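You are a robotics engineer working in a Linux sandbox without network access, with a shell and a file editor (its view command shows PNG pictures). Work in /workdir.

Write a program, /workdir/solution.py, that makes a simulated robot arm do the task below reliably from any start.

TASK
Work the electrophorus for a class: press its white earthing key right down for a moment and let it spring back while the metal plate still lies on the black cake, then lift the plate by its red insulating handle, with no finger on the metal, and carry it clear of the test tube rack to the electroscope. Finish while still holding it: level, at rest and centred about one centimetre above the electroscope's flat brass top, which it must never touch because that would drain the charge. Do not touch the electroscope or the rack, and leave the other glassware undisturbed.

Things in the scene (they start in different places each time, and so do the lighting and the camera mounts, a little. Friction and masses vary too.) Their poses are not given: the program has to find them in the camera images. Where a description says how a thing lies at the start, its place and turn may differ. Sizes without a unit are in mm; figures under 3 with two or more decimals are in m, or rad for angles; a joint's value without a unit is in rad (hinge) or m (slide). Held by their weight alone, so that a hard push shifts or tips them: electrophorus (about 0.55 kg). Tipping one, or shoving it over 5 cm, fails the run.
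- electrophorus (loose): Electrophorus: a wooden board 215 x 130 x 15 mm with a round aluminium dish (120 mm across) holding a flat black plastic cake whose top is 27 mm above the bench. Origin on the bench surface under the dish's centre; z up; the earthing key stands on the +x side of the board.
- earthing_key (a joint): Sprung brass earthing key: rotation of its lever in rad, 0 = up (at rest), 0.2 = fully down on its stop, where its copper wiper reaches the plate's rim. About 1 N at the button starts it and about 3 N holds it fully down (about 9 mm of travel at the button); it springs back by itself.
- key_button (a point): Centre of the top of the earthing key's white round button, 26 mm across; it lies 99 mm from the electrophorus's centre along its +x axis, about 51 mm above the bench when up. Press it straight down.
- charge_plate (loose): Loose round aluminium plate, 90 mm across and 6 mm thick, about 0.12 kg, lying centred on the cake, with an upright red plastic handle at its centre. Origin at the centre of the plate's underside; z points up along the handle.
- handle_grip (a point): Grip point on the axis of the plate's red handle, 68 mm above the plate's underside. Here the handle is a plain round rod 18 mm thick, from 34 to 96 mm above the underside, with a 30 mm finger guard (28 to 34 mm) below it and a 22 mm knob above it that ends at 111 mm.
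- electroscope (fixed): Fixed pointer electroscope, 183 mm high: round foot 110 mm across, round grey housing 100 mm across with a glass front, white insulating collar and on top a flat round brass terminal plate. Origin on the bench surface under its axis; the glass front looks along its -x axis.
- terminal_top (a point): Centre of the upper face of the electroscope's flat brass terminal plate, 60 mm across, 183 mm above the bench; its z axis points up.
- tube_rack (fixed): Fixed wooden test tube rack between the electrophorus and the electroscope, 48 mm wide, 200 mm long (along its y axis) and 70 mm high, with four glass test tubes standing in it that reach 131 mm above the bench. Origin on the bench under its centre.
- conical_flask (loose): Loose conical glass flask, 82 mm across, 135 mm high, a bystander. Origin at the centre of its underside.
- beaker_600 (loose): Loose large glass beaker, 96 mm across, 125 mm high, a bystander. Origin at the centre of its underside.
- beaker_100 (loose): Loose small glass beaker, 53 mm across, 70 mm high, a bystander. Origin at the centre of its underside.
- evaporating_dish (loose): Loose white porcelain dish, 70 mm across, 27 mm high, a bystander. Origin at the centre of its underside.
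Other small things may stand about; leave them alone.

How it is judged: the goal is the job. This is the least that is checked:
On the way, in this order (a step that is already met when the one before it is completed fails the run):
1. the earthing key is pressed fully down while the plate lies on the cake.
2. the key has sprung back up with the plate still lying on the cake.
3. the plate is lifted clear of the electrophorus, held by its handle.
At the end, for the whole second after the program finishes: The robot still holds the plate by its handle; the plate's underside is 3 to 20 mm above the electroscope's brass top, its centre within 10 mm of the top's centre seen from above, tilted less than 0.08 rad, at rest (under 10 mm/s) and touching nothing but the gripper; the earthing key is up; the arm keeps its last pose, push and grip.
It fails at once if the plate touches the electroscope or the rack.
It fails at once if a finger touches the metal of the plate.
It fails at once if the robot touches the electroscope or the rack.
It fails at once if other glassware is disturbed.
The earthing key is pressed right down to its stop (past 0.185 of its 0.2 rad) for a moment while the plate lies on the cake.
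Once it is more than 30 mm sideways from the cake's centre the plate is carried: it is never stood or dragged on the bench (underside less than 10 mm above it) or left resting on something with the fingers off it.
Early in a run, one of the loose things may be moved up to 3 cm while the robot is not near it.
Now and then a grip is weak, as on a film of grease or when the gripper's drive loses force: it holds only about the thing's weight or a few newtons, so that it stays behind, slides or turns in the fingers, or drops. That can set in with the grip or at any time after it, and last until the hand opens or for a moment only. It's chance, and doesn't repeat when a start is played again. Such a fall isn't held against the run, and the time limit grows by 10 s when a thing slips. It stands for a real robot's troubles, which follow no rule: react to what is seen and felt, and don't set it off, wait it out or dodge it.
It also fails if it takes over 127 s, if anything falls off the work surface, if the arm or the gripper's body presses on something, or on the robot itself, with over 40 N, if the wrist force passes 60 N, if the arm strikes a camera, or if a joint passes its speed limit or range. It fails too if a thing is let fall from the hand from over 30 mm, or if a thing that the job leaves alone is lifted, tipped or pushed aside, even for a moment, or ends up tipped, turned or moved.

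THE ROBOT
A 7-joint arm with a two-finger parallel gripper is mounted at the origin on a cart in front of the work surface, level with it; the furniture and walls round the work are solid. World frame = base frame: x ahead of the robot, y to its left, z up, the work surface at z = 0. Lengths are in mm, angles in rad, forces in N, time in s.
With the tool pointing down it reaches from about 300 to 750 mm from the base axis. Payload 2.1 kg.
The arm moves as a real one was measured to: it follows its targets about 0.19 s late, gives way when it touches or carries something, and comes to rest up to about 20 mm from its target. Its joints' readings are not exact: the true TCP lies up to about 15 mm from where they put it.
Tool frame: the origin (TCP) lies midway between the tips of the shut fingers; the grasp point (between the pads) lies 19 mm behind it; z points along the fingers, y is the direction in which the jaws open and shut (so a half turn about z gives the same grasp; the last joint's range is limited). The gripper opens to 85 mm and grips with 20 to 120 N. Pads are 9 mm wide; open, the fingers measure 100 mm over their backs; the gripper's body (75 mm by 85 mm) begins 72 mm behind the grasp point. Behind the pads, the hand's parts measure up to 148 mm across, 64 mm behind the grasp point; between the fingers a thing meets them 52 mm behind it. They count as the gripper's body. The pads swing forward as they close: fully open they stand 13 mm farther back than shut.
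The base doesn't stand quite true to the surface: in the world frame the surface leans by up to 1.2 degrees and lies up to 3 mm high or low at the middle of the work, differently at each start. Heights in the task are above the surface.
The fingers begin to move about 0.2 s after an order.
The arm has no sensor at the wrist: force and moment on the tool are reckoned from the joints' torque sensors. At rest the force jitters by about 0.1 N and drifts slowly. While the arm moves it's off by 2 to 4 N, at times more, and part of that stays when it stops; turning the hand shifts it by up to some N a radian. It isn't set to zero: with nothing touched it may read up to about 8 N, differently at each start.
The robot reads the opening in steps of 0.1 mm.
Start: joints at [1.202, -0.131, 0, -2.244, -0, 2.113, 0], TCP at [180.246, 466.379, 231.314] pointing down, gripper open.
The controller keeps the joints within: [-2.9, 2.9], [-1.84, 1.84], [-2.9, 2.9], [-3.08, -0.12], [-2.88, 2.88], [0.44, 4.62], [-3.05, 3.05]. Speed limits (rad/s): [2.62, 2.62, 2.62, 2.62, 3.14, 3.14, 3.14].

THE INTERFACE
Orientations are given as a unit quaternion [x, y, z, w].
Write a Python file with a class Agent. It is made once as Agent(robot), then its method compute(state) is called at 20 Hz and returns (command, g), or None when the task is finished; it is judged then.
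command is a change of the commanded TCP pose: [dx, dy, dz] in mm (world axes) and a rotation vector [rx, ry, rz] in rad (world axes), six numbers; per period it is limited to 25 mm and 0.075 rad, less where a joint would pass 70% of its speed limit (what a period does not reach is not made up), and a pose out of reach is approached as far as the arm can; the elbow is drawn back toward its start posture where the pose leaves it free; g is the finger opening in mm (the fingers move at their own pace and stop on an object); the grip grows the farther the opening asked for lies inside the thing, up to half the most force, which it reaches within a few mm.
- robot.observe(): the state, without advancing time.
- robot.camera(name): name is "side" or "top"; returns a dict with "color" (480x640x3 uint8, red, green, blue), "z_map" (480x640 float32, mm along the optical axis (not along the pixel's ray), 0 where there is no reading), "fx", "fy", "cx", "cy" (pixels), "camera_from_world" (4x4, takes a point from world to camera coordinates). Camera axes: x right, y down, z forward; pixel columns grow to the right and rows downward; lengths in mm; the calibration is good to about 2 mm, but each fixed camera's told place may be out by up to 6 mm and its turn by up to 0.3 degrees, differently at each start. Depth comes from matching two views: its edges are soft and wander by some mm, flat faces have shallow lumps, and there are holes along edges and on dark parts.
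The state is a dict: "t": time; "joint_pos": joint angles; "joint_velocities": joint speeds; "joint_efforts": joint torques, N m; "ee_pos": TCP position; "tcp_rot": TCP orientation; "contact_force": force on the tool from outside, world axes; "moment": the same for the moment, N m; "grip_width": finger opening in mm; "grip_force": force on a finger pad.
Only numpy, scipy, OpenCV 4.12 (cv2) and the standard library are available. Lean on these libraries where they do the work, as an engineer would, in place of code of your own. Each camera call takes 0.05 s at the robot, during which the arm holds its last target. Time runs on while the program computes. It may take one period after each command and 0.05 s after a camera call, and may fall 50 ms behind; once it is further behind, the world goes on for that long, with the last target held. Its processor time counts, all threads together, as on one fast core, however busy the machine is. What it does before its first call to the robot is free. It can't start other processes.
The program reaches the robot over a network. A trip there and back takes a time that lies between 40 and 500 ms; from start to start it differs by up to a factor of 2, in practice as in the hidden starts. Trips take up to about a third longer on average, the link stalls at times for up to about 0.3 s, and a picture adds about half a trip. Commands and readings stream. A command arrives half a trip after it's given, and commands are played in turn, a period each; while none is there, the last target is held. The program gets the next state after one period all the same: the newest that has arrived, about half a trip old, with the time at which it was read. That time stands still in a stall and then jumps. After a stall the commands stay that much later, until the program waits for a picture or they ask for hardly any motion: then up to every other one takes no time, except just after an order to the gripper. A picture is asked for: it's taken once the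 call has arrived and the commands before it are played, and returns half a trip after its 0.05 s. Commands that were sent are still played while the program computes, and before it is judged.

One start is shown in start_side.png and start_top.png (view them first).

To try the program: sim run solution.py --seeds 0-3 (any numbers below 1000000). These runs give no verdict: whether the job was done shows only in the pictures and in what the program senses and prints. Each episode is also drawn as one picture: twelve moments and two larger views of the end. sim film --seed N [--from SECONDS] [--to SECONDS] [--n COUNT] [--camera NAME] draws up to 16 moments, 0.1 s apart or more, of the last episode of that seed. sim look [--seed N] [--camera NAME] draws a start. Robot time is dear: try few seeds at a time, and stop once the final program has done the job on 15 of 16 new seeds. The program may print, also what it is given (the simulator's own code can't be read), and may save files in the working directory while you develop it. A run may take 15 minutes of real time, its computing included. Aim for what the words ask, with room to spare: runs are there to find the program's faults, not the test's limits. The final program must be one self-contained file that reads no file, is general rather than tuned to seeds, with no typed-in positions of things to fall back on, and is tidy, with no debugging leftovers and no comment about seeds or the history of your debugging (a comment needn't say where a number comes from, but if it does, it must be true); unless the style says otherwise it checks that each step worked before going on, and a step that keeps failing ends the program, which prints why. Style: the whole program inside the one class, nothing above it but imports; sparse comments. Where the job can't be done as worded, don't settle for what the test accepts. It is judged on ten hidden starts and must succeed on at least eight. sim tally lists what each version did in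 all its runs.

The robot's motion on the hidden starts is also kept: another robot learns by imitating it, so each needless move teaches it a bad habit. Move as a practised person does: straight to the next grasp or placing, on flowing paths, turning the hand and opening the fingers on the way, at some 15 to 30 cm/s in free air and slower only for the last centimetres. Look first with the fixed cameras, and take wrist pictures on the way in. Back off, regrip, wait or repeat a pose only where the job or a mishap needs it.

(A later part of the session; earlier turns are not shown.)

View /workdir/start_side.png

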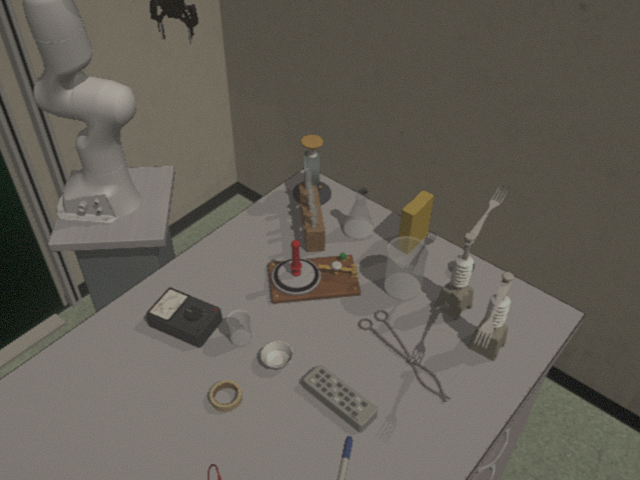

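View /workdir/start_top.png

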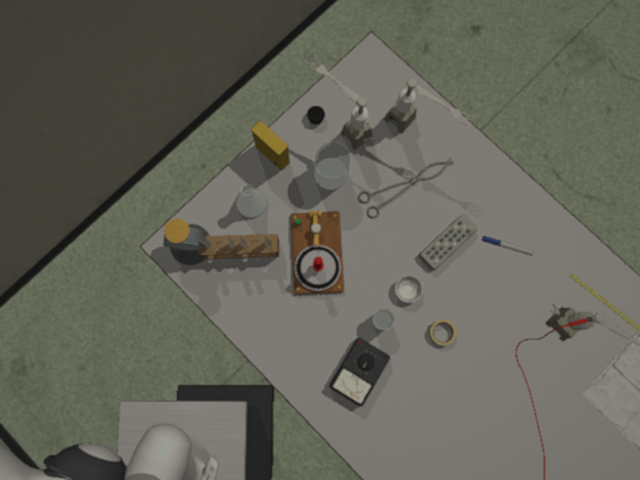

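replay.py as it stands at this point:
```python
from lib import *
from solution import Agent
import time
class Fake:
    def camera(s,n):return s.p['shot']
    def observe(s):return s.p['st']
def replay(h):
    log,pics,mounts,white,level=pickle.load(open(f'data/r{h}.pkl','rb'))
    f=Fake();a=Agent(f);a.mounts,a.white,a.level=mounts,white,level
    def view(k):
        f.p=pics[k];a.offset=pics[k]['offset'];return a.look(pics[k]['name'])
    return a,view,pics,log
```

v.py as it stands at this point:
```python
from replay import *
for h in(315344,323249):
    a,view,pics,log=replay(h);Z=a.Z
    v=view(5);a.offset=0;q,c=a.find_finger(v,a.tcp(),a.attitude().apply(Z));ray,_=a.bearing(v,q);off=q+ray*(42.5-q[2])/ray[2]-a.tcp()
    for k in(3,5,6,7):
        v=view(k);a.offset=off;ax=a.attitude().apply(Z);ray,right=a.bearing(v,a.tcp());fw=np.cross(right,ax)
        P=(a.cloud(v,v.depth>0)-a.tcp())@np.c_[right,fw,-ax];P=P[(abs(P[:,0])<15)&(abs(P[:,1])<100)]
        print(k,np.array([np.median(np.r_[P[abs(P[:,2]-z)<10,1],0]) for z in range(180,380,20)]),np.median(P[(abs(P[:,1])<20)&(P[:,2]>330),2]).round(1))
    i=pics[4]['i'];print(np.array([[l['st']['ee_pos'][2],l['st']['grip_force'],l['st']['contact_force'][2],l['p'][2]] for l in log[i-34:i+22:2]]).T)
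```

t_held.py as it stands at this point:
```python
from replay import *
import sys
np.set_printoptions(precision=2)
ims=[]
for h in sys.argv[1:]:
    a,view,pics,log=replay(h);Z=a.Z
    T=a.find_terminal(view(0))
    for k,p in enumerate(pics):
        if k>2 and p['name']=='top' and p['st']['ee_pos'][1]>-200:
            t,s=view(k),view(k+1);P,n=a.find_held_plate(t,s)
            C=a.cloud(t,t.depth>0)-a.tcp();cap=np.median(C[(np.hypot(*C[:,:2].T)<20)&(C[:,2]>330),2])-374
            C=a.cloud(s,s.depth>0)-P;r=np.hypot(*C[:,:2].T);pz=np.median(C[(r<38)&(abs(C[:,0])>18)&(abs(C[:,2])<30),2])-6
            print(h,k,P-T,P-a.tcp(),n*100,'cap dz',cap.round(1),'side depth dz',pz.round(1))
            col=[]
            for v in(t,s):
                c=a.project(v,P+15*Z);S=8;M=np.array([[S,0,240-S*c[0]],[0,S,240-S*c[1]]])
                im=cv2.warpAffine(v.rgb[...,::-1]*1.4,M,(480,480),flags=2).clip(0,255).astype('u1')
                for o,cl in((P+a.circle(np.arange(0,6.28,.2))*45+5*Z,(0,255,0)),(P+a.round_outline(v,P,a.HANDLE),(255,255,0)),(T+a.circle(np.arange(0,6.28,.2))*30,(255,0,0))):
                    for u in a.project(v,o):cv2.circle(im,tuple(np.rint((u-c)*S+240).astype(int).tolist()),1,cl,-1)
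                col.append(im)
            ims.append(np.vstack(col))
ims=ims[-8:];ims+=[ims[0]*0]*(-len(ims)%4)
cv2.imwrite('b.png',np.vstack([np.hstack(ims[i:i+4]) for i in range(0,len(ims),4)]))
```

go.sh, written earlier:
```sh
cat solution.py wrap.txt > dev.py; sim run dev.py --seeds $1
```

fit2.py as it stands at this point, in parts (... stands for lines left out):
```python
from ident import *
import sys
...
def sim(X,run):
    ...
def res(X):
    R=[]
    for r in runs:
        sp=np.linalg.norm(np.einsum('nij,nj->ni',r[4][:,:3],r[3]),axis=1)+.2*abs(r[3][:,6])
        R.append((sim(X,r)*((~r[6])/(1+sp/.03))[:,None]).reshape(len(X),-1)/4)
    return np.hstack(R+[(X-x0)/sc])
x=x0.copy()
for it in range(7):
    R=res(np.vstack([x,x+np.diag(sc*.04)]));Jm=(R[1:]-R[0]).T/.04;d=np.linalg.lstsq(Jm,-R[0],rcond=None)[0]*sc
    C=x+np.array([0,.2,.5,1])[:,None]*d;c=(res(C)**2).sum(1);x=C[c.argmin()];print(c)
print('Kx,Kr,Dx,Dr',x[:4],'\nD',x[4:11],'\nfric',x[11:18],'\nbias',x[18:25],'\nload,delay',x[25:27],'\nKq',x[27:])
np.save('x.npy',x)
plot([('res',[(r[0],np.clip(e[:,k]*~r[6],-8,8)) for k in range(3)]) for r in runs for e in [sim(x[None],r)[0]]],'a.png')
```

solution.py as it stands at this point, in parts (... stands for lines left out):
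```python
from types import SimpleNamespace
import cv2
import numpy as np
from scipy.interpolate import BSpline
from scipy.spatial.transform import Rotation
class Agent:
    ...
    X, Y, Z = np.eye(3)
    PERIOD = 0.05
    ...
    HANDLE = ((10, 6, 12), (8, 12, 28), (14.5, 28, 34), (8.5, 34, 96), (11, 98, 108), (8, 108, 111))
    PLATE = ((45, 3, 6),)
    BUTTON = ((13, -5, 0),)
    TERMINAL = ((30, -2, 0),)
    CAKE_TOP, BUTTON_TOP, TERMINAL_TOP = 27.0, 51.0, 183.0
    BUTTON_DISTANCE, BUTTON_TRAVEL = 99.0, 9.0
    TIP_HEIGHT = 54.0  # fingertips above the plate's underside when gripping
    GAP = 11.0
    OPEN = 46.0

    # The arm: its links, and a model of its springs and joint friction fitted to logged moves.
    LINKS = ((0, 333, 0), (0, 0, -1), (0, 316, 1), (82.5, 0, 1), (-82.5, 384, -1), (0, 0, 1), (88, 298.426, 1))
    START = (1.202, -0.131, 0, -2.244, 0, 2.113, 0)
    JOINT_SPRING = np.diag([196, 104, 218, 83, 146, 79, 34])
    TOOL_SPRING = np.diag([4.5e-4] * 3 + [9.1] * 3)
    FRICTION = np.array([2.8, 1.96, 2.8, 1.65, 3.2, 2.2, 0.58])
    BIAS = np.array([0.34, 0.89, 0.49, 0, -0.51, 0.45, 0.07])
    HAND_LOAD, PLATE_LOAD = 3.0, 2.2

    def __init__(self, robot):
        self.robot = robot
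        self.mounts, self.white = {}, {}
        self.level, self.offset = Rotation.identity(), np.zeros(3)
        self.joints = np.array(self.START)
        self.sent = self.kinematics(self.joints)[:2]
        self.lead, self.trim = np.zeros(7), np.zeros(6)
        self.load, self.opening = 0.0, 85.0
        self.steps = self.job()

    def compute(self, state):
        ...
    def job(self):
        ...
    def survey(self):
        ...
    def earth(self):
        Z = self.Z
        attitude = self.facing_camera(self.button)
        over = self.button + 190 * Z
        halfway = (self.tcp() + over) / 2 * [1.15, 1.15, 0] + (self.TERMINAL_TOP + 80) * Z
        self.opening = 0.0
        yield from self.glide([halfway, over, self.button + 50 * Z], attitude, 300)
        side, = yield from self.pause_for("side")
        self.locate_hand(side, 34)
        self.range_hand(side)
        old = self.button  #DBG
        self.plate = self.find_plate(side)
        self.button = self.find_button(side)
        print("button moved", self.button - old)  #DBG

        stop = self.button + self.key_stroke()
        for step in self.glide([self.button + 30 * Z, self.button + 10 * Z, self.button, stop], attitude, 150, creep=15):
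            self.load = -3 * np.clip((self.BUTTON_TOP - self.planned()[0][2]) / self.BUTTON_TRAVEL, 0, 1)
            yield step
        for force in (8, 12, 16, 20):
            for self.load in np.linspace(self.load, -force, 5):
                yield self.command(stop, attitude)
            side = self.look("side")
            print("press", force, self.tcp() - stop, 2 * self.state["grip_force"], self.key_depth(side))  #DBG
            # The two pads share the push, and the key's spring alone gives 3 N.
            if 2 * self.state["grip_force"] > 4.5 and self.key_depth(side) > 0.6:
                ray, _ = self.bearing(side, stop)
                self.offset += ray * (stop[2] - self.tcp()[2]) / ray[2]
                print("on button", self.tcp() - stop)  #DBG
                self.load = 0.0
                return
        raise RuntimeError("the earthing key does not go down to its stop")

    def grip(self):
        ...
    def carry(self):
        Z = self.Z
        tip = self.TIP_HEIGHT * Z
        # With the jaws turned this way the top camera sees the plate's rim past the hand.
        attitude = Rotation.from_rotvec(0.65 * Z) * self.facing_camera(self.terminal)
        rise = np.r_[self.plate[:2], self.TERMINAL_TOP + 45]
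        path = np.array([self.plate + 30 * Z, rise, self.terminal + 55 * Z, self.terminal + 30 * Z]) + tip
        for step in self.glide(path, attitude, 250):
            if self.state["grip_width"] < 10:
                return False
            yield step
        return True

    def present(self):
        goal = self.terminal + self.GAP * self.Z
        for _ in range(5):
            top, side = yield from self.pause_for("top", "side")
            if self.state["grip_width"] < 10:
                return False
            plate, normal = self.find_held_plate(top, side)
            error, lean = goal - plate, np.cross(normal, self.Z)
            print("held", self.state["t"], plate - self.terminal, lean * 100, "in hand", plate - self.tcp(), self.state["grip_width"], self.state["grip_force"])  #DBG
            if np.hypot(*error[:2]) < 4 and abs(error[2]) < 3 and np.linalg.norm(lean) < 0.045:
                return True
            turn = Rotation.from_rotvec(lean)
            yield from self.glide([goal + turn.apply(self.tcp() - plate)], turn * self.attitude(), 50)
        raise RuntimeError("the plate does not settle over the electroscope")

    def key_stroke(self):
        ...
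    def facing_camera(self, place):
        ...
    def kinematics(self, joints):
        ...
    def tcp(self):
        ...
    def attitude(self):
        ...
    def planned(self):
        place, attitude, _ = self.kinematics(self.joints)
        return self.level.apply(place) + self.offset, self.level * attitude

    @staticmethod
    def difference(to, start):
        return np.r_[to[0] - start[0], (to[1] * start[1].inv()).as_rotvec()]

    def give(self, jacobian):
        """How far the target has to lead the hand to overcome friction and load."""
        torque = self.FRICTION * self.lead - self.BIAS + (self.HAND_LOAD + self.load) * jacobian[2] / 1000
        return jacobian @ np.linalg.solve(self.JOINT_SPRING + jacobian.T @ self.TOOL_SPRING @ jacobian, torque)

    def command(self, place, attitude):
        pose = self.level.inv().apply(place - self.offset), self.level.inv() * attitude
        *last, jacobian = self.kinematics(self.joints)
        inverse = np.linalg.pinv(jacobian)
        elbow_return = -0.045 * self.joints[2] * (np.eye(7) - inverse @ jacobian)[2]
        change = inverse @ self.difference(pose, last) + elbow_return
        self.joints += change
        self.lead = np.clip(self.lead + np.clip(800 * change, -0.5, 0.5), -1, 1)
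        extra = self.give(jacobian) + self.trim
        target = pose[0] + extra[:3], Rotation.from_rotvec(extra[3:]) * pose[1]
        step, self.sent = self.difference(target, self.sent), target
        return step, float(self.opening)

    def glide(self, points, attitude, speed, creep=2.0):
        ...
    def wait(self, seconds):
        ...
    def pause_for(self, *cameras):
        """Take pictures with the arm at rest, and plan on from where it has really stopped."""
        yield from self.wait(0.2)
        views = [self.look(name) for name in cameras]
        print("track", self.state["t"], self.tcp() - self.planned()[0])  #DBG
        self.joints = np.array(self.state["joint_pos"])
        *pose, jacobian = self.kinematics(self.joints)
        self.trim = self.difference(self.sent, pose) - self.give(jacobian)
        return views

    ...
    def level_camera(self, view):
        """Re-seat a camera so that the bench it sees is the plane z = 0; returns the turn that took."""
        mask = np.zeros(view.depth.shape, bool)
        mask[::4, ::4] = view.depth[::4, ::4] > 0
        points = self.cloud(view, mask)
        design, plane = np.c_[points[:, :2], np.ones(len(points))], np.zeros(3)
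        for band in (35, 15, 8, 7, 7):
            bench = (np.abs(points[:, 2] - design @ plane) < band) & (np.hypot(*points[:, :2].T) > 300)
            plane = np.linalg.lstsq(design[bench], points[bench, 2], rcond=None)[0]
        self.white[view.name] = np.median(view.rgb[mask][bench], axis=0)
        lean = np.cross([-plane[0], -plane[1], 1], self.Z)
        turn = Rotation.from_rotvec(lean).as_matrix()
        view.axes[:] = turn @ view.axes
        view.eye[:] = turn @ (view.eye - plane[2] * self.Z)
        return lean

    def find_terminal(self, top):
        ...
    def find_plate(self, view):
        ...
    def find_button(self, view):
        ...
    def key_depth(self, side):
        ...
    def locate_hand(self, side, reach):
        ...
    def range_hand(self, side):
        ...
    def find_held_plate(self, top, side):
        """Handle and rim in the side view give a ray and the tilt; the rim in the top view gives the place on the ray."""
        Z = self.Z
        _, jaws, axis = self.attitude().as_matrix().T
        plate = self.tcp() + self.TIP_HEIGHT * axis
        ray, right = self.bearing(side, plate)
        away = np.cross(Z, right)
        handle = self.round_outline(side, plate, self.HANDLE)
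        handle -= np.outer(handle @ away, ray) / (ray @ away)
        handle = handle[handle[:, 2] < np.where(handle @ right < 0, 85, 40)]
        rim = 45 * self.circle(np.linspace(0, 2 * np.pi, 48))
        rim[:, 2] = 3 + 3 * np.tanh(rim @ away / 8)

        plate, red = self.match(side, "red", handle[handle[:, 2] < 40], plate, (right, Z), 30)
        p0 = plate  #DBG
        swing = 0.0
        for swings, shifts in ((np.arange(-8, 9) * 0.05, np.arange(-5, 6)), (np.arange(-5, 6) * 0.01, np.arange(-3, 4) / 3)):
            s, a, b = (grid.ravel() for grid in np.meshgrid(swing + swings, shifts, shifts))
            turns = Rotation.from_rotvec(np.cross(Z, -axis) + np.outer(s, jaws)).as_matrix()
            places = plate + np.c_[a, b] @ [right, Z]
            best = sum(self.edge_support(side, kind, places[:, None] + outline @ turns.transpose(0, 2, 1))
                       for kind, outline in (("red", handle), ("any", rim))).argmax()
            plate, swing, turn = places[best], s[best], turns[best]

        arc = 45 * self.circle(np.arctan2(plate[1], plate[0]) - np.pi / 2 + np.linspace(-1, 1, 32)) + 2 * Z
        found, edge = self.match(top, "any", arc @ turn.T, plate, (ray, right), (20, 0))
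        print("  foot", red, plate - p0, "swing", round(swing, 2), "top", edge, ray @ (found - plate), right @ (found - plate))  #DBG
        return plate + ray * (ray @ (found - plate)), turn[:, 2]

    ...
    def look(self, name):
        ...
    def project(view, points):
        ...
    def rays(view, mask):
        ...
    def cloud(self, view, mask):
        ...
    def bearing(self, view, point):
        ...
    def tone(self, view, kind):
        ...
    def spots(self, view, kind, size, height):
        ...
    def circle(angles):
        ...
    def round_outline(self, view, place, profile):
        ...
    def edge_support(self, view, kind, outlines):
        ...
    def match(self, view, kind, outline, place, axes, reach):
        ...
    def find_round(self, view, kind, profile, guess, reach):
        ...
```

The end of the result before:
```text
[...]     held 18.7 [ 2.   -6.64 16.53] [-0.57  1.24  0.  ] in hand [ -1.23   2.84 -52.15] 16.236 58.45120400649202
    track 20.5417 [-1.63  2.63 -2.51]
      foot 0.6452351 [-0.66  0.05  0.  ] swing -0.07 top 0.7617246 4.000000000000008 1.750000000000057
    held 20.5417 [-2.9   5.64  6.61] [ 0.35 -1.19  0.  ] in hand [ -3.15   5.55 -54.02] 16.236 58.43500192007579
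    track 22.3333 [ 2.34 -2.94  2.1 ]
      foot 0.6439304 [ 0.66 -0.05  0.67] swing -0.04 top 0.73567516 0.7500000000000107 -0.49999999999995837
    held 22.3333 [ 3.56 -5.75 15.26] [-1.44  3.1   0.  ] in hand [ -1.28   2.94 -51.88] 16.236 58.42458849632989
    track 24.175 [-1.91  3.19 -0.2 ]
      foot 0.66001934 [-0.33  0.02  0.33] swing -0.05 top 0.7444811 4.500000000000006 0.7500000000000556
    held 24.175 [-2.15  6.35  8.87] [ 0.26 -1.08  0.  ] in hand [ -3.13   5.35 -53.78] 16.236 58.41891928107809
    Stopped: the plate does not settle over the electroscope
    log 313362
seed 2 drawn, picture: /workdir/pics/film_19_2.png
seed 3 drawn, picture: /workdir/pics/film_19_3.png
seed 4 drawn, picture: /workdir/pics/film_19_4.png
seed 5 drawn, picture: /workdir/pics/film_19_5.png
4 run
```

```bash
cd /workdir; sed -i 's/^x=x0.copy()/x=np.load("x.npy")/' fit2.py; python3 fit2.py exp1 315344 323249 311795 323369 300382 313362
cat > v.py <<'E'
from replay import *
import sys
np.set_printoptions(precision=1,linewidth=200)
for h in sys.argv[1:]:
    a,view,pics,log=replay(h)
    i=[k for k,l in enumerate(log) if l['st']['grip_force']>30][0]
    o=log[i-8]['st']['ee_pos']
    print(np.array([np.r_[l['st']['ee_pos']-o,(a.level*Rot.from_quat(l['st']['tcp_rot'])).apply([0,0,-100])[:2],l['st']['contact_force']] for l in log[i-4:i+28:2]]).T)
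E
python3 v.py 313362 311795
```

View /workdir/a.png

```text
[249.044 234.118 218.583 209.21 ]
[209.21  207.99  206.9   207.246]
[206.9   206.309 205.778 205.513]
[205.513 205.139 204.715 204.376]
[204.376 204.13  203.857 203.736]
[203.736 203.651 203.557 203.473]
[203.473 203.412 203.337 203.263]
Kx,Kr,Dx,Dr [96.65   2.13   1.974  0.385] 
D [5.298 5.131 7.351 5.366 3.987 1.479 1.293] 
fric [0.672 0.42  0.826 0.323 0.831 0.462 0.156] 
bias [ 0.018  0.393  0.137 -0.084 -0.161  0.066  0.036] 
load,delay [0.399 0.102] 
Kq [46.201 23.264 65.394 16.575 37.25  17.293  8.116  0.597  0.335]
[[  0.4   0.4   0.8   0.7   0.7   0.7   0.7   0.7   1.1   1.8   2.9   3.9   4.3   4.4   4.2   3.9]
 [  0.3   0.1  -1.   -0.7  -0.6  -0.6  -0.6  -0.6  -0.7  -1.   -1.9  -3.5  -4.9  -6.2  -6.8  -6.3]
 [ -0.   -0.    1.2   0.9   0.9   0.8   0.8   0.9   1.7   5.1  12.7  26.6  43.5  69.1  93.6 123.4]
 [  0.3   0.3   0.1   0.1   0.1   0.1   0.1   0.1  -0.    0.    0.2   0.2   0.3   0.2   0.   -0.2]
 [ -0.3  -0.2   0.1  -0.   -0.1  -0.1  -0.1  -0.1  -0.    0.1  -0.   -0.1  -0.2  -0.2  -0.1   0. ]
 [  2.    1.7   1.2   0.8   1.    1.    0.9   1.3   2.3   1.1   1.3   2.7   1.1   2.1   1.4   1.1]
 [ -1.9  -2.4  -2.1  -2.   -2.   -1.7  -1.9  -2.5  -2.2  -2.9  -1.7  -3.6  -3.1  -1.3  -2.   -4.1]
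 [ -1.3  -0.2  -1.1  -1.4  -0.2   0.3   0.7  -1.3  -2.5  -3.8  -4.2  -2.7  -4.5  -3.5  -1.7  -2.3]]
[[  0.2   0.2   0.8   0.7   0.8   0.9   1.    0.9   1.2   2.2   3.7   5.    5.9   6.5   6.5   6.1]
 [  0.1   0.1  -0.9  -0.9  -0.7  -0.5  -0.4  -0.4  -0.6  -1.2  -2.2  -3.7  -5.3  -6.5  -7.3  -7.1]
 [ -0.   -0.    1.1   1.2   1.2   1.1   1.1   1.1   1.7   5.2  12.8  25.4  43.5  66.8  93.4 120.9]
 [  0.5   0.4   0.2   0.2   0.2   0.2   0.1   0.1   0.1   0.1   0.3   0.4   0.5   0.4   0.2  -0.1]
 [ -0.3  -0.3  -0.   -0.1  -0.1  -0.1  -0.1  -0.2  -0.1   0.   -0.1  -0.2  -0.3  -0.3  -0.2  -0.1]
 [ -1.   -1.3  -0.9  -1.8  -1.7  -1.3  -1.4  -1.9  -2.4  -1.3  -2.   -0.9   0.6   0.7  -0.8  -1.7]
 [ -2.2  -2.1  -3.   -2.4  -2.6  -2.3  -2.3  -2.4  -1.8  -1.6  -1.6  -0.5  -0.4  -1.6  -1.8  -0.6]
 [ -1.5  -1.4  -1.1  -2.2  -2.2  -2.2  -2.6  -2.4  -2.6  -3.9  -4.3  -5.6  -5.5  -5.7  -3.5  -4.7]]
```

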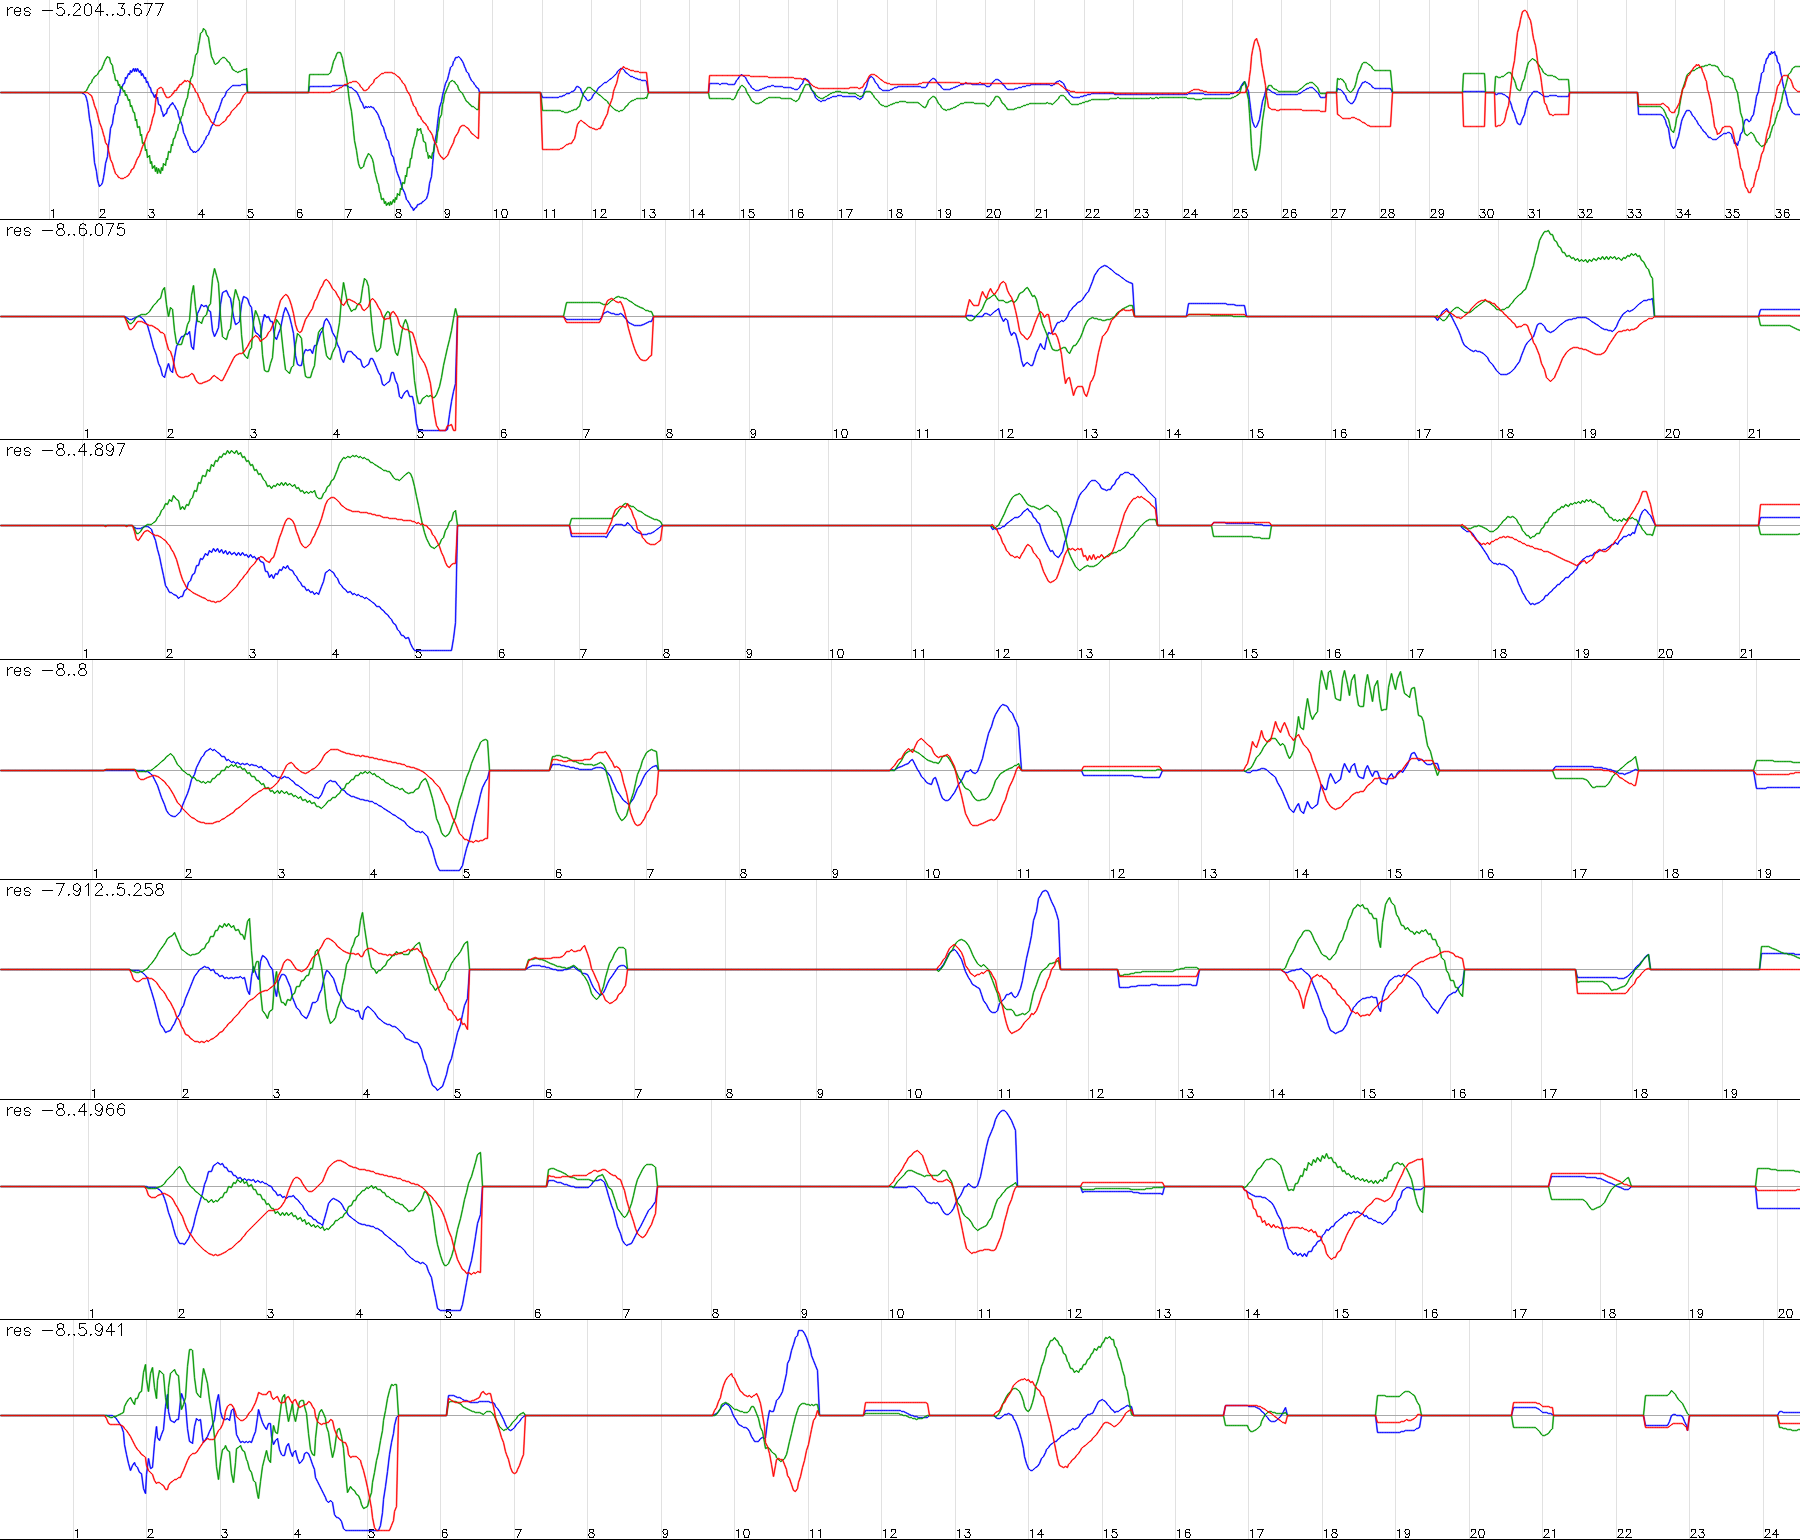

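```bash
cd /workdir; cat > ed.py <<'E'
def edit(*pairs):
    s=open('/workdir/solution.py').read()
    for a,b in pairs:
        assert s.count(a)==1,(s.count(a),a); s=s.replace(a,b)
    open('/workdir/solution.py','w').write(s)
def between(a,b,new):
    s=open('/workdir/solution.py').read();i=s.index(a);j=s.index(b,i)
    open('/workdir/solution.py','w').write(s[:i]+new+s[j:])
E
python3 - <<'E'
from ed import *
between("    JOINT_SPRING","\n    def __init__",'''    JOINT_SPRING = np.diag([139, 70, 196, 50, 112, 52, 24])
    TOOL_SPRING = np.diag([2.9e-4] * 3 + [6.4] * 3)
    DAMPING = np.array([18, 18, 24, 18, 13, 6, 5])
    FRICTION = np.array([1.85, 1.15, 2.3, 0.9, 2.3, 1.27, 0.43])
    BIAS = np.array([0.05, 1.18, 0.41, -0.25, -0.48, 0.2, 0.11])
    HAND_LOAD, PLATE_LOAD = 1.2, 1.2
''')
edit(('''    def give(self, jacobian):
        """How far the target has to lead the hand to overcome friction and load."""''','''    def give(self, jacobian, speeds):
        """How far the target has to lead the hand against friction and load, so that all joints lag alike."""'''),
("        return jacobian @ np.linalg.solve(self.JOINT_SPRING + jacobian.T @ self.TOOL_SPRING @ jacobian, torque)",
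"""        spring = self.JOINT_SPRING + jacobian.T @ self.TOOL_SPRING @ jacobian
        return jacobian @ (np.linalg.solve(spring, torque + self.DAMPING * speeds) - 0.1 * speeds)"""),
("self.give(jacobian) + self.trim","self.give(jacobian, change / self.PERIOD) + self.trim"),
("- self.give(jacobian)\n","- self.give(jacobian, np.zeros(7))\n"),
("(8, 12, 16, 20)","(10, 14, 18)"),
("self.wait(0.2)","self.wait(0.3)"),
("np.r_[self.plate[:2], self.TERMINAL_TOP + 45]","np.r_[clear[:2], self.TERMINAL_TOP + 45]"),
("        rise = np.r_[clear","        clear = self.plate + 0.06 * (self.plate - self.button) * [1, 1, 0] + 20 * Z  # away from the key's wiper\n        rise = np.r_[clear"),
("[self.plate + 30 * Z, rise,","[clear, clear + 20 * Z, rise,"),
("tones={},",'tones={}, hand=np.array(self.state["ee_pos"]),'),
('arc @ turn.T, plate,','arc @ turn.T + top.hand - side.hand, plate,'),
("Rotation.from_rotvec(lean)\n            yield","Rotation.from_rotvec(lean * (np.linalg.norm(lean) > 0.025))\n            yield"))
E
sh go.sh 5-8 | grep -v '^    \(plate top\|button \[\|plate side\)'
```

```text
seed 5: ran (22.02 s, 0.12 s of it while the program computed)
  peaks (forces smoothed over 0.04 s; joint_speed as a share of its limit): {'wrist_N': 10.15, 'joint_speed': 0.32}
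  printed:
    track 6.1333 [-0.27 -2.47  0.07]
    finger [-0.89  1.18  1.04] 0.72599506
    range 3.122964305471058 -4.52435568311688 473 197
    button moved [ 0.27 -0.25  0.  ]
    press 10 [-2.62  2.55 -1.4 ] 9.781882783117908 0.9499999999999997
    on button [-2.74  1.29  0.  ]
    track 11.1333 [-0.1   2.79 -3.42]
    plate moved [ 0.25 -1.    0.  ] key -0.15000000000000008
    finger [-1.49  0.91  0.86] 0.66045076
    grip err [-1.85  4.7  -2.56]
    gripped 12.475 18.204 48.14808027262188 [ 1.95 -0.86  3.31]
    track 16.475 [-0.79  0.5   2.04]
      foot 0.66702306 [-1.33  0.1   0.33] swing -0.06 top 0.7416462 3.5000000000000098 0.5000000000000664
    held 16.475 [-7.39  3.73 27.83] [ 3.49 -4.97  0.  ] in hand [ -6.6    3.23 -58.2 ] 17.712000000000003 56.19251141228233
    track 18.6083 [-0.01 -1.65  2.92]
      foot 0.65600854 [0. 0. 0.] swing -0.06 top 0.73100674 0.5000000000000108 -0.24999999999995998
    held 18.6083 [ 0.66 -4.28 15.05] [ 0.02  0.39 -0.  ] in hand [ -3.03   2.63 -57.19] 17.712000000000003 56.19928752722444
    track 20.4917 [ 0.66 -0.2   0.41]
      foot 0.6418449 [0.   0.   0.33] swing -0.08 top 0.73395056 1.499999999999998 -4.121927698765609e-14
    held 20.4917 [ 0.51  0.74 10.91] [ 0.84 -1.25  0.  ] in hand [ -3.18   3.58 -57.69] 17.712000000000003 56.19889747426214
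    Done: the plate is held over the electroscope.
    log 313362
seed 6: ran (22.03 s, 0.12 s of it while the program computed)
  peaks (forces smoothed over 0.04 s; joint_speed as a share of its limit): {'wrist_N': 9.33, 'joint_speed': 0.32}
  printed:
    track 6.6917 [-0.13 -2.54  0.53]
    finger [3.43 1.46 1.7 ] 0.7547225
    range 9.820041623401927 -11.133978134941117 488 199
    button moved [-1.79 -0.61  0.  ]
    press 10 [-3.31  2.56 -2.62] 9.16536169407209 1.0499999999999996
    on button [-3.55  0.28  0.  ]
    track 12.0583 [-0.21  2.9  -3.73]
    plate moved [0.25 0.   0.  ] key -1.1102230246251565e-16
    finger [-0.98  1.12  1.02] 0.70927274
    grip err [-1.44  4.02 -2.72]
    gripped 13.2083 16.482 58.38097979935412 [-0.67  2.56 -1.28]
    track 17.7667 [-0.59  0.14  2.18]
      foot 0.63014424 [ 1.33 -0.13  0.33] swing -0.01 top 0.707954 3.7500000000000044 0.49999999999993877
    held 17.7667 [-1.18  3.13 35.54] [ 0.73 -0.79  0.  ] in hand [ -0.59   2.99 -50.64] 16.482 58.50396815913971
    track 20.425 [-0.14 -0.03 -0.15]
      foot 0.615679 [-0.66  0.06  0.33] swing -0.04 top 0.7094306 2.4999999999999964 0.7499999999999954
    held 20.425 [-1.72 -0.87 12.06] [ 2.25 -3.32  0.  ] in hand [ -2.18   2.15 -49.42] 16.482 58.50293861487643
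    Done: the plate is held over the electroscope.
    log 351901
seed 7: ran (21.9 s, 0.12 s of it while the program computed)
  peaks (forces smoothed over 0.04 s; joint_speed as a share of its limit): {'wrist_N': 10.1, 'joint_speed': 0.34}
  printed:
    track 6.4583 [-0.18 -2.58  0.34]
    finger [-1.09  1.39  1.22] 0.66952455
    range 3.618418000338046 -7.758190189234995 506 211
    button moved [-0.94 -5.89  0.  ]
    press 10 [-3.04  2.21 -1.45] 10.041377958714293 0.9999999999999996
    on button [-3.19  0.87  0.  ]
    track 11.725 [-0.47  2.77 -3.81]
    plate moved [ 0.   -1.25  0.  ] key -0.30000000000000004
    finger [-1.46  1.46  1.4 ] 0.66020787
    grip err [-1.93  5.48 -2.41]
    gripped 13.2333 17.958000000000002 54.04738838929916 [ 2.09 -0.81  3.91]
    track 17.8417 [-0.27  0.8   2.6 ]
      foot 0.5682346 [-0.66  0.05  0.67] swing -0.03 top 0.69340944 -2.786589523300712e-15 1.2499999999999545
    held 17.8417 [-8.57  1.45 33.52] [ 1.67 -2.35  0.  ] in hand [ -8.29   0.65 -53.08] 16.113000000000003 59.22507641745142
    track 20.325 [-0.32 -1.51 -0.49]
      foot 0.57468504 [ 0.    0.   -0.33] swing -0.05 top 0.68605125 0.5000000000000054 1.7500000000000528
    held 20.325 [-0.41 -0.98  9.66] [ 1.  -1.8  0. ] in hand [ -7.13   2.06 -54.09] 16.113000000000003 59.130708813636375
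    Done: the plate is held over the electroscope.
    log 345220
seed 8: ran (24.45 s, 0.12 s of it while the program computed)
  peaks (forces smoothed over 0.04 s; joint_speed as a share of its limit): {'wrist_N': 8.56, 'joint_speed': 0.3}
  printed:
    track 6.5833 [-0.03 -2.33  0.37]
    finger [-0.14 -1.62 -1.55] 0.5480763
    range 7.195130131399431 -4.574014320606693 481 220
    button moved [-0.05  0.67  0.  ]
    press 10 [-3.08  2.82 -3.84] 8.286205173935741 1.0499999999999996
    on button [-3.35 -0.63  0.  ]
    track 11.9083 [-0.39  2.59 -4.3 ]
    plate moved [ 0.25 -1.    0.  ] key -0.20000000000000007
    finger [-0.51  1.09  1.02] 0.55005026
    grip err [-1.15  4.68 -3.27]
    gripped 13.4083 17.835 45.27150519004408 [ 3.15 -1.79  2.97]
    track 17.975 [ 0.13 -1.03  2.78]
      foot 0.5872588 [-0.66  0.08  0.33] swing -0.05 top 0.7338307 -2.250000000000011 1.5000000000000002
    held 17.975 [-6.37 -2.11 29.44] [ 2.58 -4.13  0.  ] in hand [ -6.49  -1.08 -57.35] 17.466 52.22491087687558
    track 20.5333 [-0.58 -0.07  2.59]
      foot 0.5718465 [ 0.99 -0.12  1.  ] swing -0.04 top 0.74195945 -5.499999999999997 0.9999999999999724
    held 20.5333 [-0.22 -2.9  15.74] [-0.32  1.15  0.  ] in hand [ -3.76  -2.43 -55.42] 17.466 52.245520417909574
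    track 22.85 [-0.85 -0.07 -1.29]
      foot 0.57799333 [0. 0. 1.] swing -0.07 top 0.74801576 -4.749999999999983 1.7499999999999916
    held 22.85 [-1.91  0.75  8.77] [ 1.02 -1.71  0.  ] in hand [ -4.83  -1.61 -56.36] 17.466 52.244194597687965
    Done: the plate is held over the electroscope.
    log 290077
seed 5 drawn, picture: /workdir/pics/film_23_5.png
seed 6 drawn, picture: /workdir/pics/film_23_6.png
seed 7 drawn, picture: /workdir/pics/film_23_7.png
seed 8 drawn, picture: /workdir/pics/film_23_8.png
4 run
```

```bash
cd /workdir; cat > t_tilt.py <<'E'
from replay import *
import sys,io,contextlib
from scipy.optimize import minimize
np.set_printoptions(precision=1)
for h in sys.argv[1:]:
    a,view,pics,log=replay(h);Z=a.Z
    for k,p in enumerate(pics):
        if k>2 and p['name']=='top' and p['st']['ee_pos'][1]>-200:
            t,s=view(k),view(k+1)
            with contextlib.redirect_stdout(io.StringIO()):P,n=a.find_held_plate(t,s)
            ac,jaws,axis=a.attitude().as_matrix().T;ray,right=a.bearing(s,P);away=np.cross(Z,right)
            rim=45*a.circle(np.linspace(0,2*np.pi,128));rim[:,2]=3+3*np.tanh(rim@away/8)
            hd=a.round_outline(s,P,((11,6,12),(8,12,28),(15,28,34),(9,34,96)));hd-=np.outer(hd@away,ray)/(ray@away);hd=hd[hd[:,2]<np.where(hd@right<0,85,40)]
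            s.tones['lin']=(s.tones['any'][...,0]-s.tones['any'][...,1])
            def fit(kind,o,two):
                S,U,A,B=(g.ravel() for g in np.meshgrid(np.arange(-.12,.121,.01),np.arange(-.08,.081,.01) if two else [0],np.arange(-1.5,1.6,.5),np.arange(-2,2.1,.5)))
                T=Rot.from_rotvec(np.cross(Z,-axis)+np.outer(S,jaws)+np.outer(U,ac)).as_matrix()
                b=a.edge_support(s,kind,(P+np.c_[A,B]@[right,Z])[:,None]+o@T.transpose(0,2,1)).argmax();return np.array([S[b]*100,U[b]*100,A[b],B[b]])
            print(h,k,'joint %.0f'%(np.cross(-axis,n)@jaws*100),'rim2',fit('any',rim,1),'rim',fit('any',rim,0)[0].round(),'red',fit('red',hd,0)[0].round(),'lin',fit('lin',hd,0))
E
python3 t_tilt.py 315344 323249 311795 323369 300382 313362 351901 345220 290077; python3 t_held.py 313362 351901 290077 >/dev/null
```

View /workdir/b.png

```text
315344 8 joint 3 rim2 [ 2.  -0.  -0.5  0. ] rim 2.0 red 3.0 lin [3.  0.  0.5 1. ]
315344 10 joint 2 rim2 [ 3.  -1.  -1.5  0. ] rim 3.0 red 5.0 lin [4.  0.  1.5 1. ]
323249 8 joint 0 rim2 [-3.  -3.   0.5  1. ] rim -4.0 red 1.0 lin [ 1.   0.   0.5 -0.5]
323249 10 joint 1 rim2 [-3.  -5.   0.5  0.5] rim -4.0 red 4.0 lin [ 2.   0.   1.  -0.5]
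311795 6 joint -4 rim2 [-3. -2.  0.  0.] rim -4.0 red -6.0 lin [-5.   0.  -0.5  0. ]
311795 8 joint -4 rim2 [-3. -2.  0.  0.] rim -3.0 red -5.0 lin [-5.   0.  -0.5 -0.5]
311795 10 joint -4 rim2 [-4.  -2.   0.5  0. ] rim -5.0 red -5.0 lin [-5.   0.  -0.5 -0.5]
323369 7 joint -2 rim2 [-1.  -1.   0.   0.5] rim -2.0 red -2.0 lin [-2.  0.  0.  0.]
323369 9 joint -2 rim2 [-0.   2.   0.  -0.5] rim 1.0 red -3.0 lin [-1.   0.   0.5  0. ]
323369 11 joint -3 rim2 [ 4.  3.  0. -1.] rim 1.0 red -4.0 lin [-3.  0.  0.  0.]
300382 6 joint -3 rim2 [ 5.  -6.  -0.5 -2. ] rim -5.0 red -4.0 lin [-4.  0.  0. -1.]
300382 8 joint -3 rim2 [-2.  -5.   0.5  0. ] rim -3.0 red -5.0 lin [-3.   0.   0.  -0.5]
300382 10 joint -2 rim2 [-1. -6.  1. -1.] rim -3.0 red -4.0 lin [-3.  0.  0. -1.]
313362 5 joint -6 rim2 [-6. -8.  1. -1.] rim -8.0 red -3.0 lin [-3.   0.   1.5  0. ]
313362 7 joint -6 rim2 [-6. -8.  0.  0.] rim -8.0 red -5.0 lin [-5.   0.   0.5  0. ]
313362 9 joint -8 rim2 [-6.  -4.   0.   0.5] rim -7.0 red -5.0 lin [-4.  0.  1.  0.]
351901 5 joint -1 rim2 [-3. -6.  0.  0.] rim -4.0 red -2.0 lin [-2.   0.  -0.5 -0.5]
351901 7 joint -4 rim2 [-2.  -6.   1.5 -0.5] rim -7.0 red -3.0 lin [-3.   0.   0.5  0. ]
345220 5 joint -3 rim2 [-5. -4.  0. -1.] rim -3.0 red -5.0 lin [-4.   0.   0.  -0.5]
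345220 7 joint -5 rim2 [-6.  -4.   0.5 -1. ] rim -5.0 red -5.0 lin [-5.   0.   0.  -0.5]
290077 5 joint -5 rim2 [-6.  -8.   1.  -1.5] rim -5.0 red -5.0 lin [-5.   0.   0.5  0. ]
290077 7 joint -4 rim2 [-5.  -8.   1.5 -1.5] rim -6.0 red -4.0 lin [-4.   0.   0.  -1.5]
290077 9 joint -7 rim2 [-8.  -2.   1.5  0. ] rim -9.0 red -6.0 lin [-6.   0.   0.5 -1. ]
```

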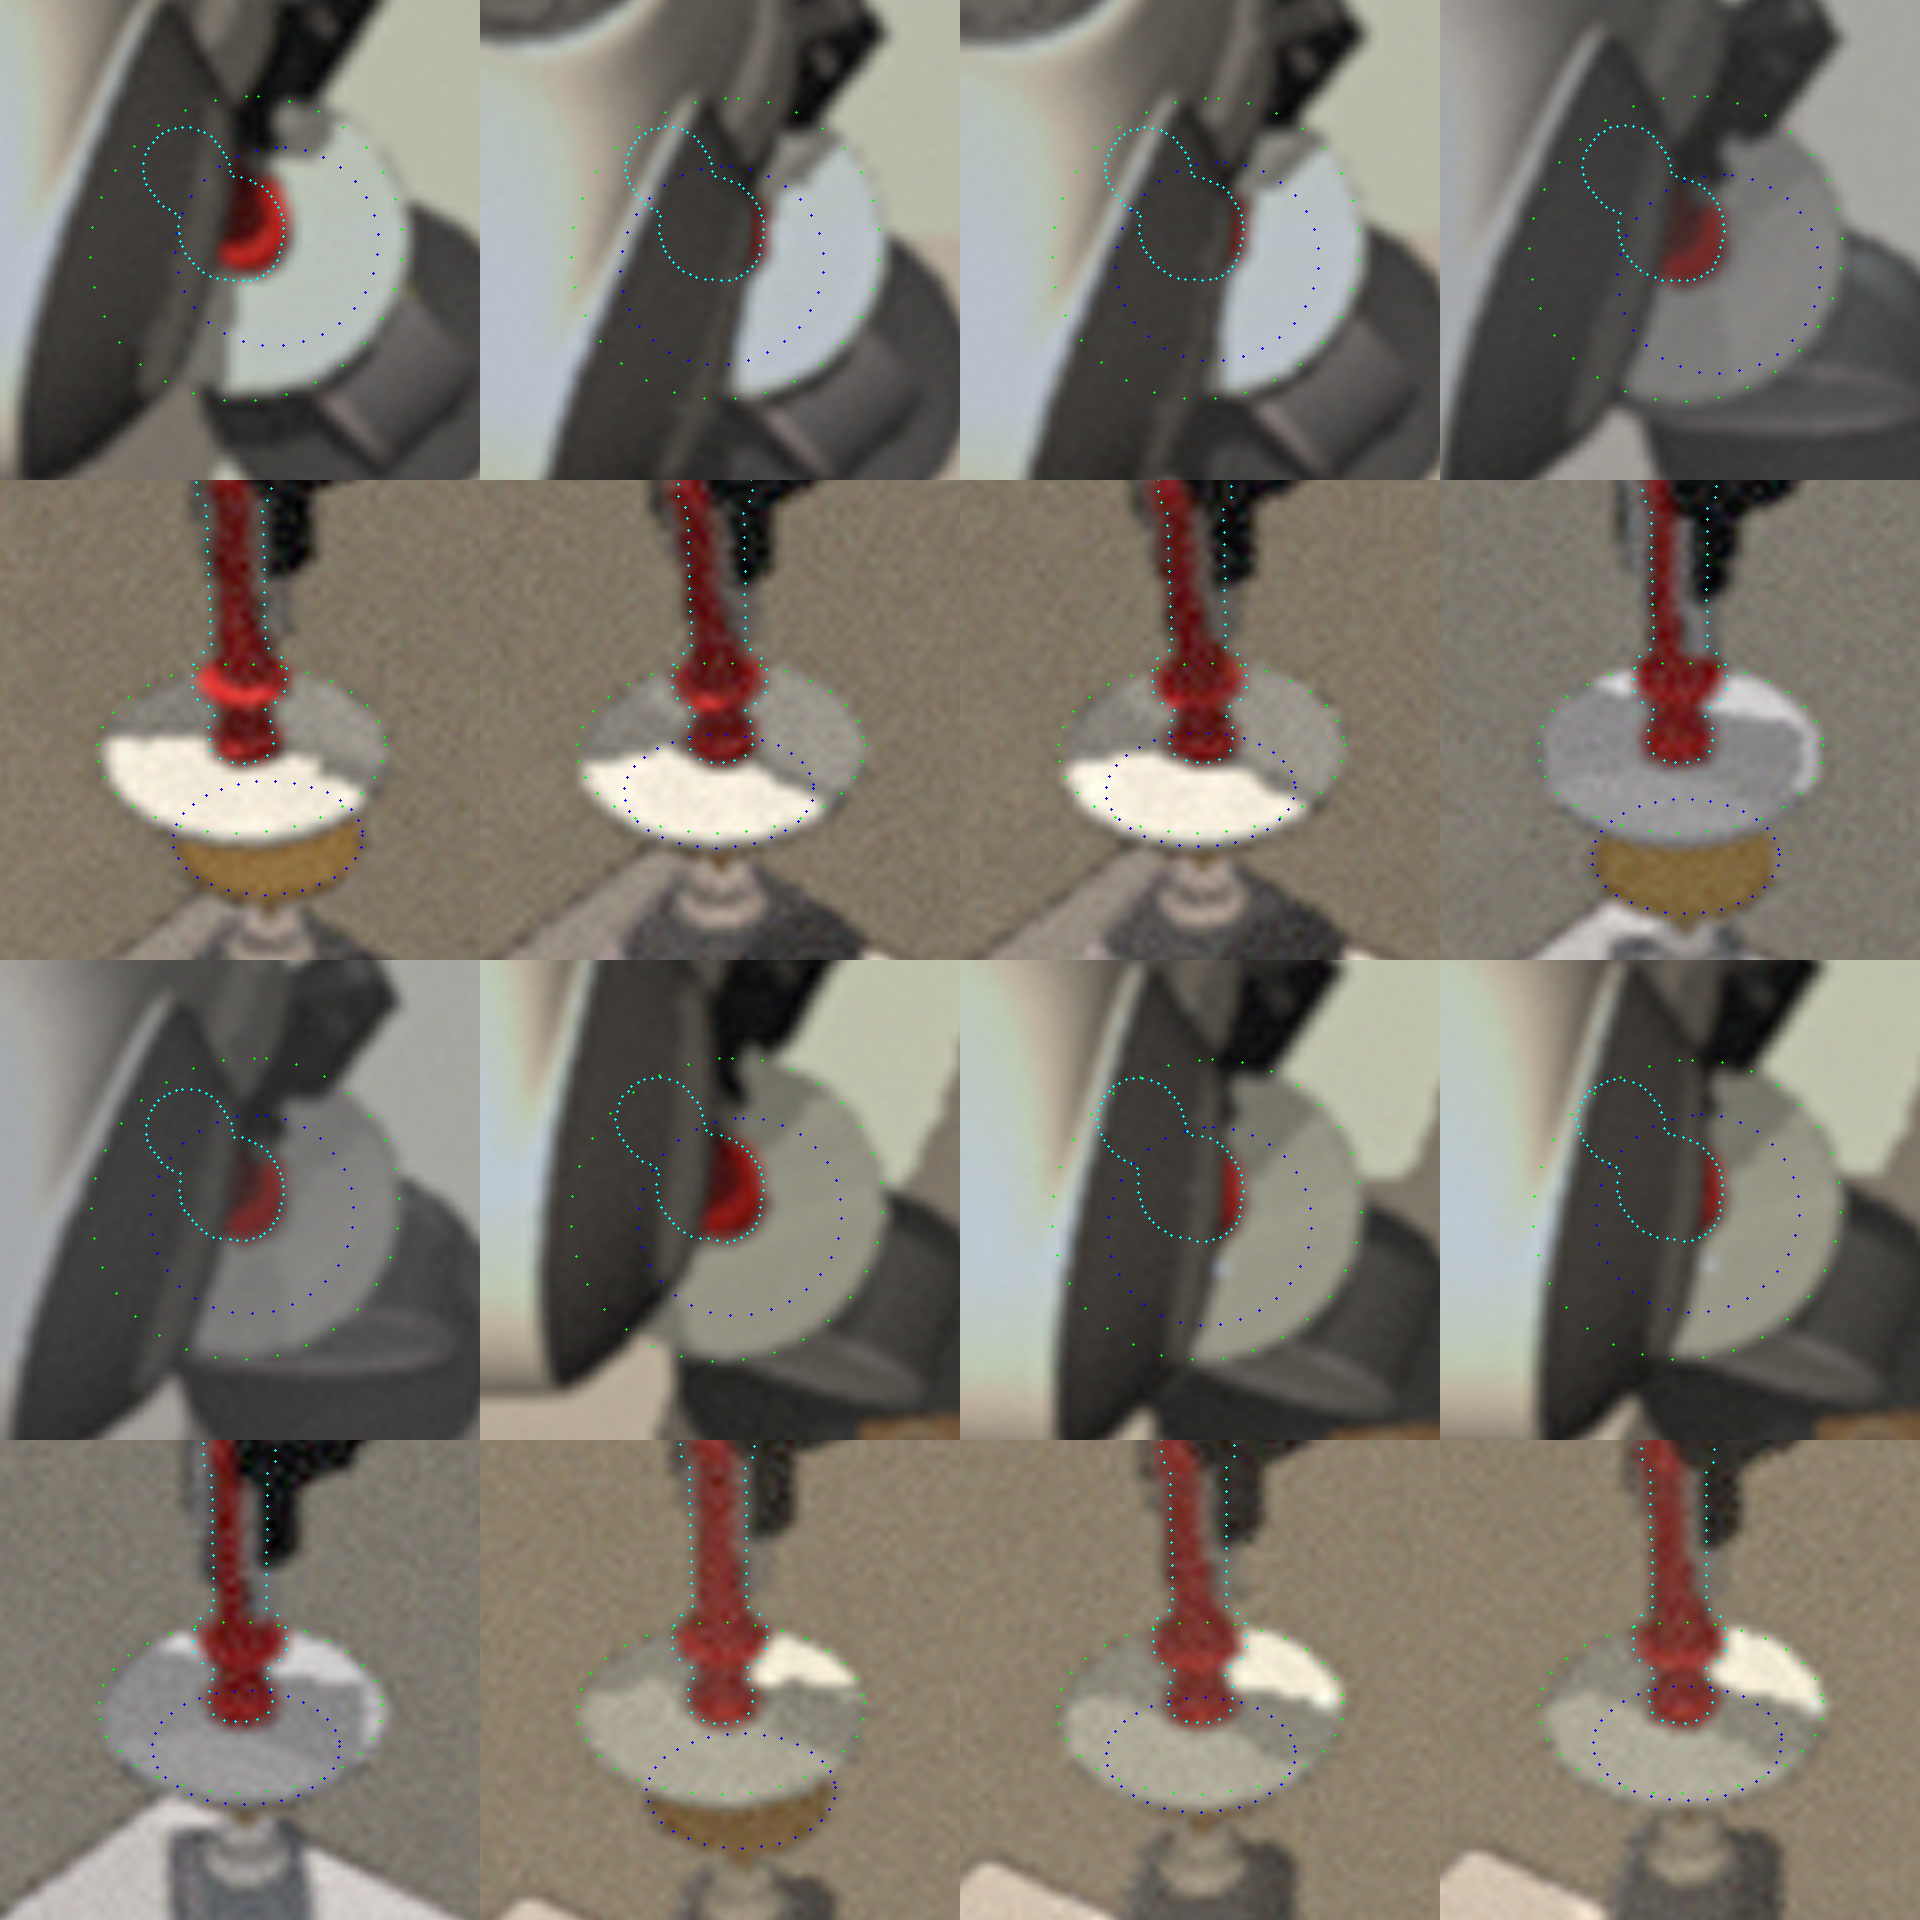

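```bash
cd /workdir; cat > v.py <<'E'
from replay import *
import sys,io,contextlib,itertools
np.set_printoptions(precision=1,linewidth=220)
S0=[];S1=[]
for h in '315344 323249 311795 323369 300382 313362 351901 345220 290077'.split():
    a,view,pics,log=replay(h);Z=a.Z
    with contextlib.redirect_stdout(io.StringIO()):
      for k in(1,2 if pics[2]['name']=='side' else 3):
        s=view(k);P=a.find_plate(s);S0.append((a,s,P,Rot.from_rotvec(.65*Z).apply(np.cross(a.bearing(s,P)[1],Z)),-Z))
      for k,p in enumerate(pics):
        if k>2 and p['name']=='top' and p['st']['ee_pos'][1]>-200:
            t,s=view(k),view(k+1);P,n=a.find_held_plate(t,s);S1.append((a,s,P,*a.attitude().as_matrix().T[1:]))
def fit(c,kind,prof,sw=np.arange(-.1,.101,.01)):
    a,s,P,jaws,axis=c;ray,right=a.bearing(s,P);away=np.cross(Z,right);s.tones['lin']=(s.tones['any'][...,0]-s.tones['any'][...,1])
    hd=a.round_outline(s,P,prof);hd-=np.outer(hd@away,ray)/(ray@away);hd=hd[hd[:,2]<np.where(hd@right<0,85,40)]
    S,A,B=(g.ravel() for g in np.meshgrid(sw,np.arange(-2,2.1,.5),np.arange(-3,3.1,.5)))
    T=Rot.from_rotvec(np.cross(Z,-axis)+np.outer(S,jaws)).as_matrix()
    e=a.edge_support(s,kind,(P+np.c_[A,B]@[right,Z])[:,None]+hd@T.transpose(0,2,1));b=e.argmax();return S[b]*100,A[b],B[b],e[b]
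mk=lambda f,st,g,r:((f,6,12),(st,12,28),(g,28,34),(r,34,96),(11,98,108))
for kind in('red','lin'):
    x=[10,8,14.5,8]
    for i in range(4):
        x[i]=max(x[i]+np.arange(-1.5,1.6,.5),key=lambda v:sum(fit(c,kind,mk(*x[:i],v,*x[i+1:]),[0])[3] for c in S0))
    print(kind,x)
    for S in(S0,S1):
        r=np.array([fit(c,kind,mk(*x)) for c in S]);print(r[:,0],'\n  dz',r[:,2].mean().round(2),r[:,2].std().round(2),'dx',r[:,1].mean().round(2),r[:,3].min())
E
python3 v.py
```

```text
red [np.float64(9.5), np.float64(6.5), np.float64(13.0), np.float64(7.0)]
[-1. -0. -2. -0. -3. -3. -1. -1.  2.  4.  4.  3. -1.  1.  3.  2. -0.  1.] 
  dz 1.67 0.58 dx 0.25 0.5785723924636841
[ 8.  8.  7.  7. -1. -1. -1.  1. -0.  2. -1. -0. -0.  1. -2. -1.  1. -0. -0. -1. -1. -1. -3.] 
  dz -0.46 0.66 dx 0.54 0.6144542694091797
lin [np.float64(10.5), np.float64(6.5), np.float64(13.0), np.float64(7.5)]
[-1.  1. -2.  1. -3. -3. -1. -2.  2.  2.  3.  2. -0.  1.  3.  2. -0.  2.] 
  dz 2.08 0.58 dx 0.17 0.5715553164482117
[ 5.  5.  5.  5. -2. -2. -1.  1. -1. -0. -0. -1. -0.  1. -2. -1. -0. -1. -0. -2. -2. -2. -2.] 
  dz -0.54 0.61 dx 0.41 0.5492419004440308
```

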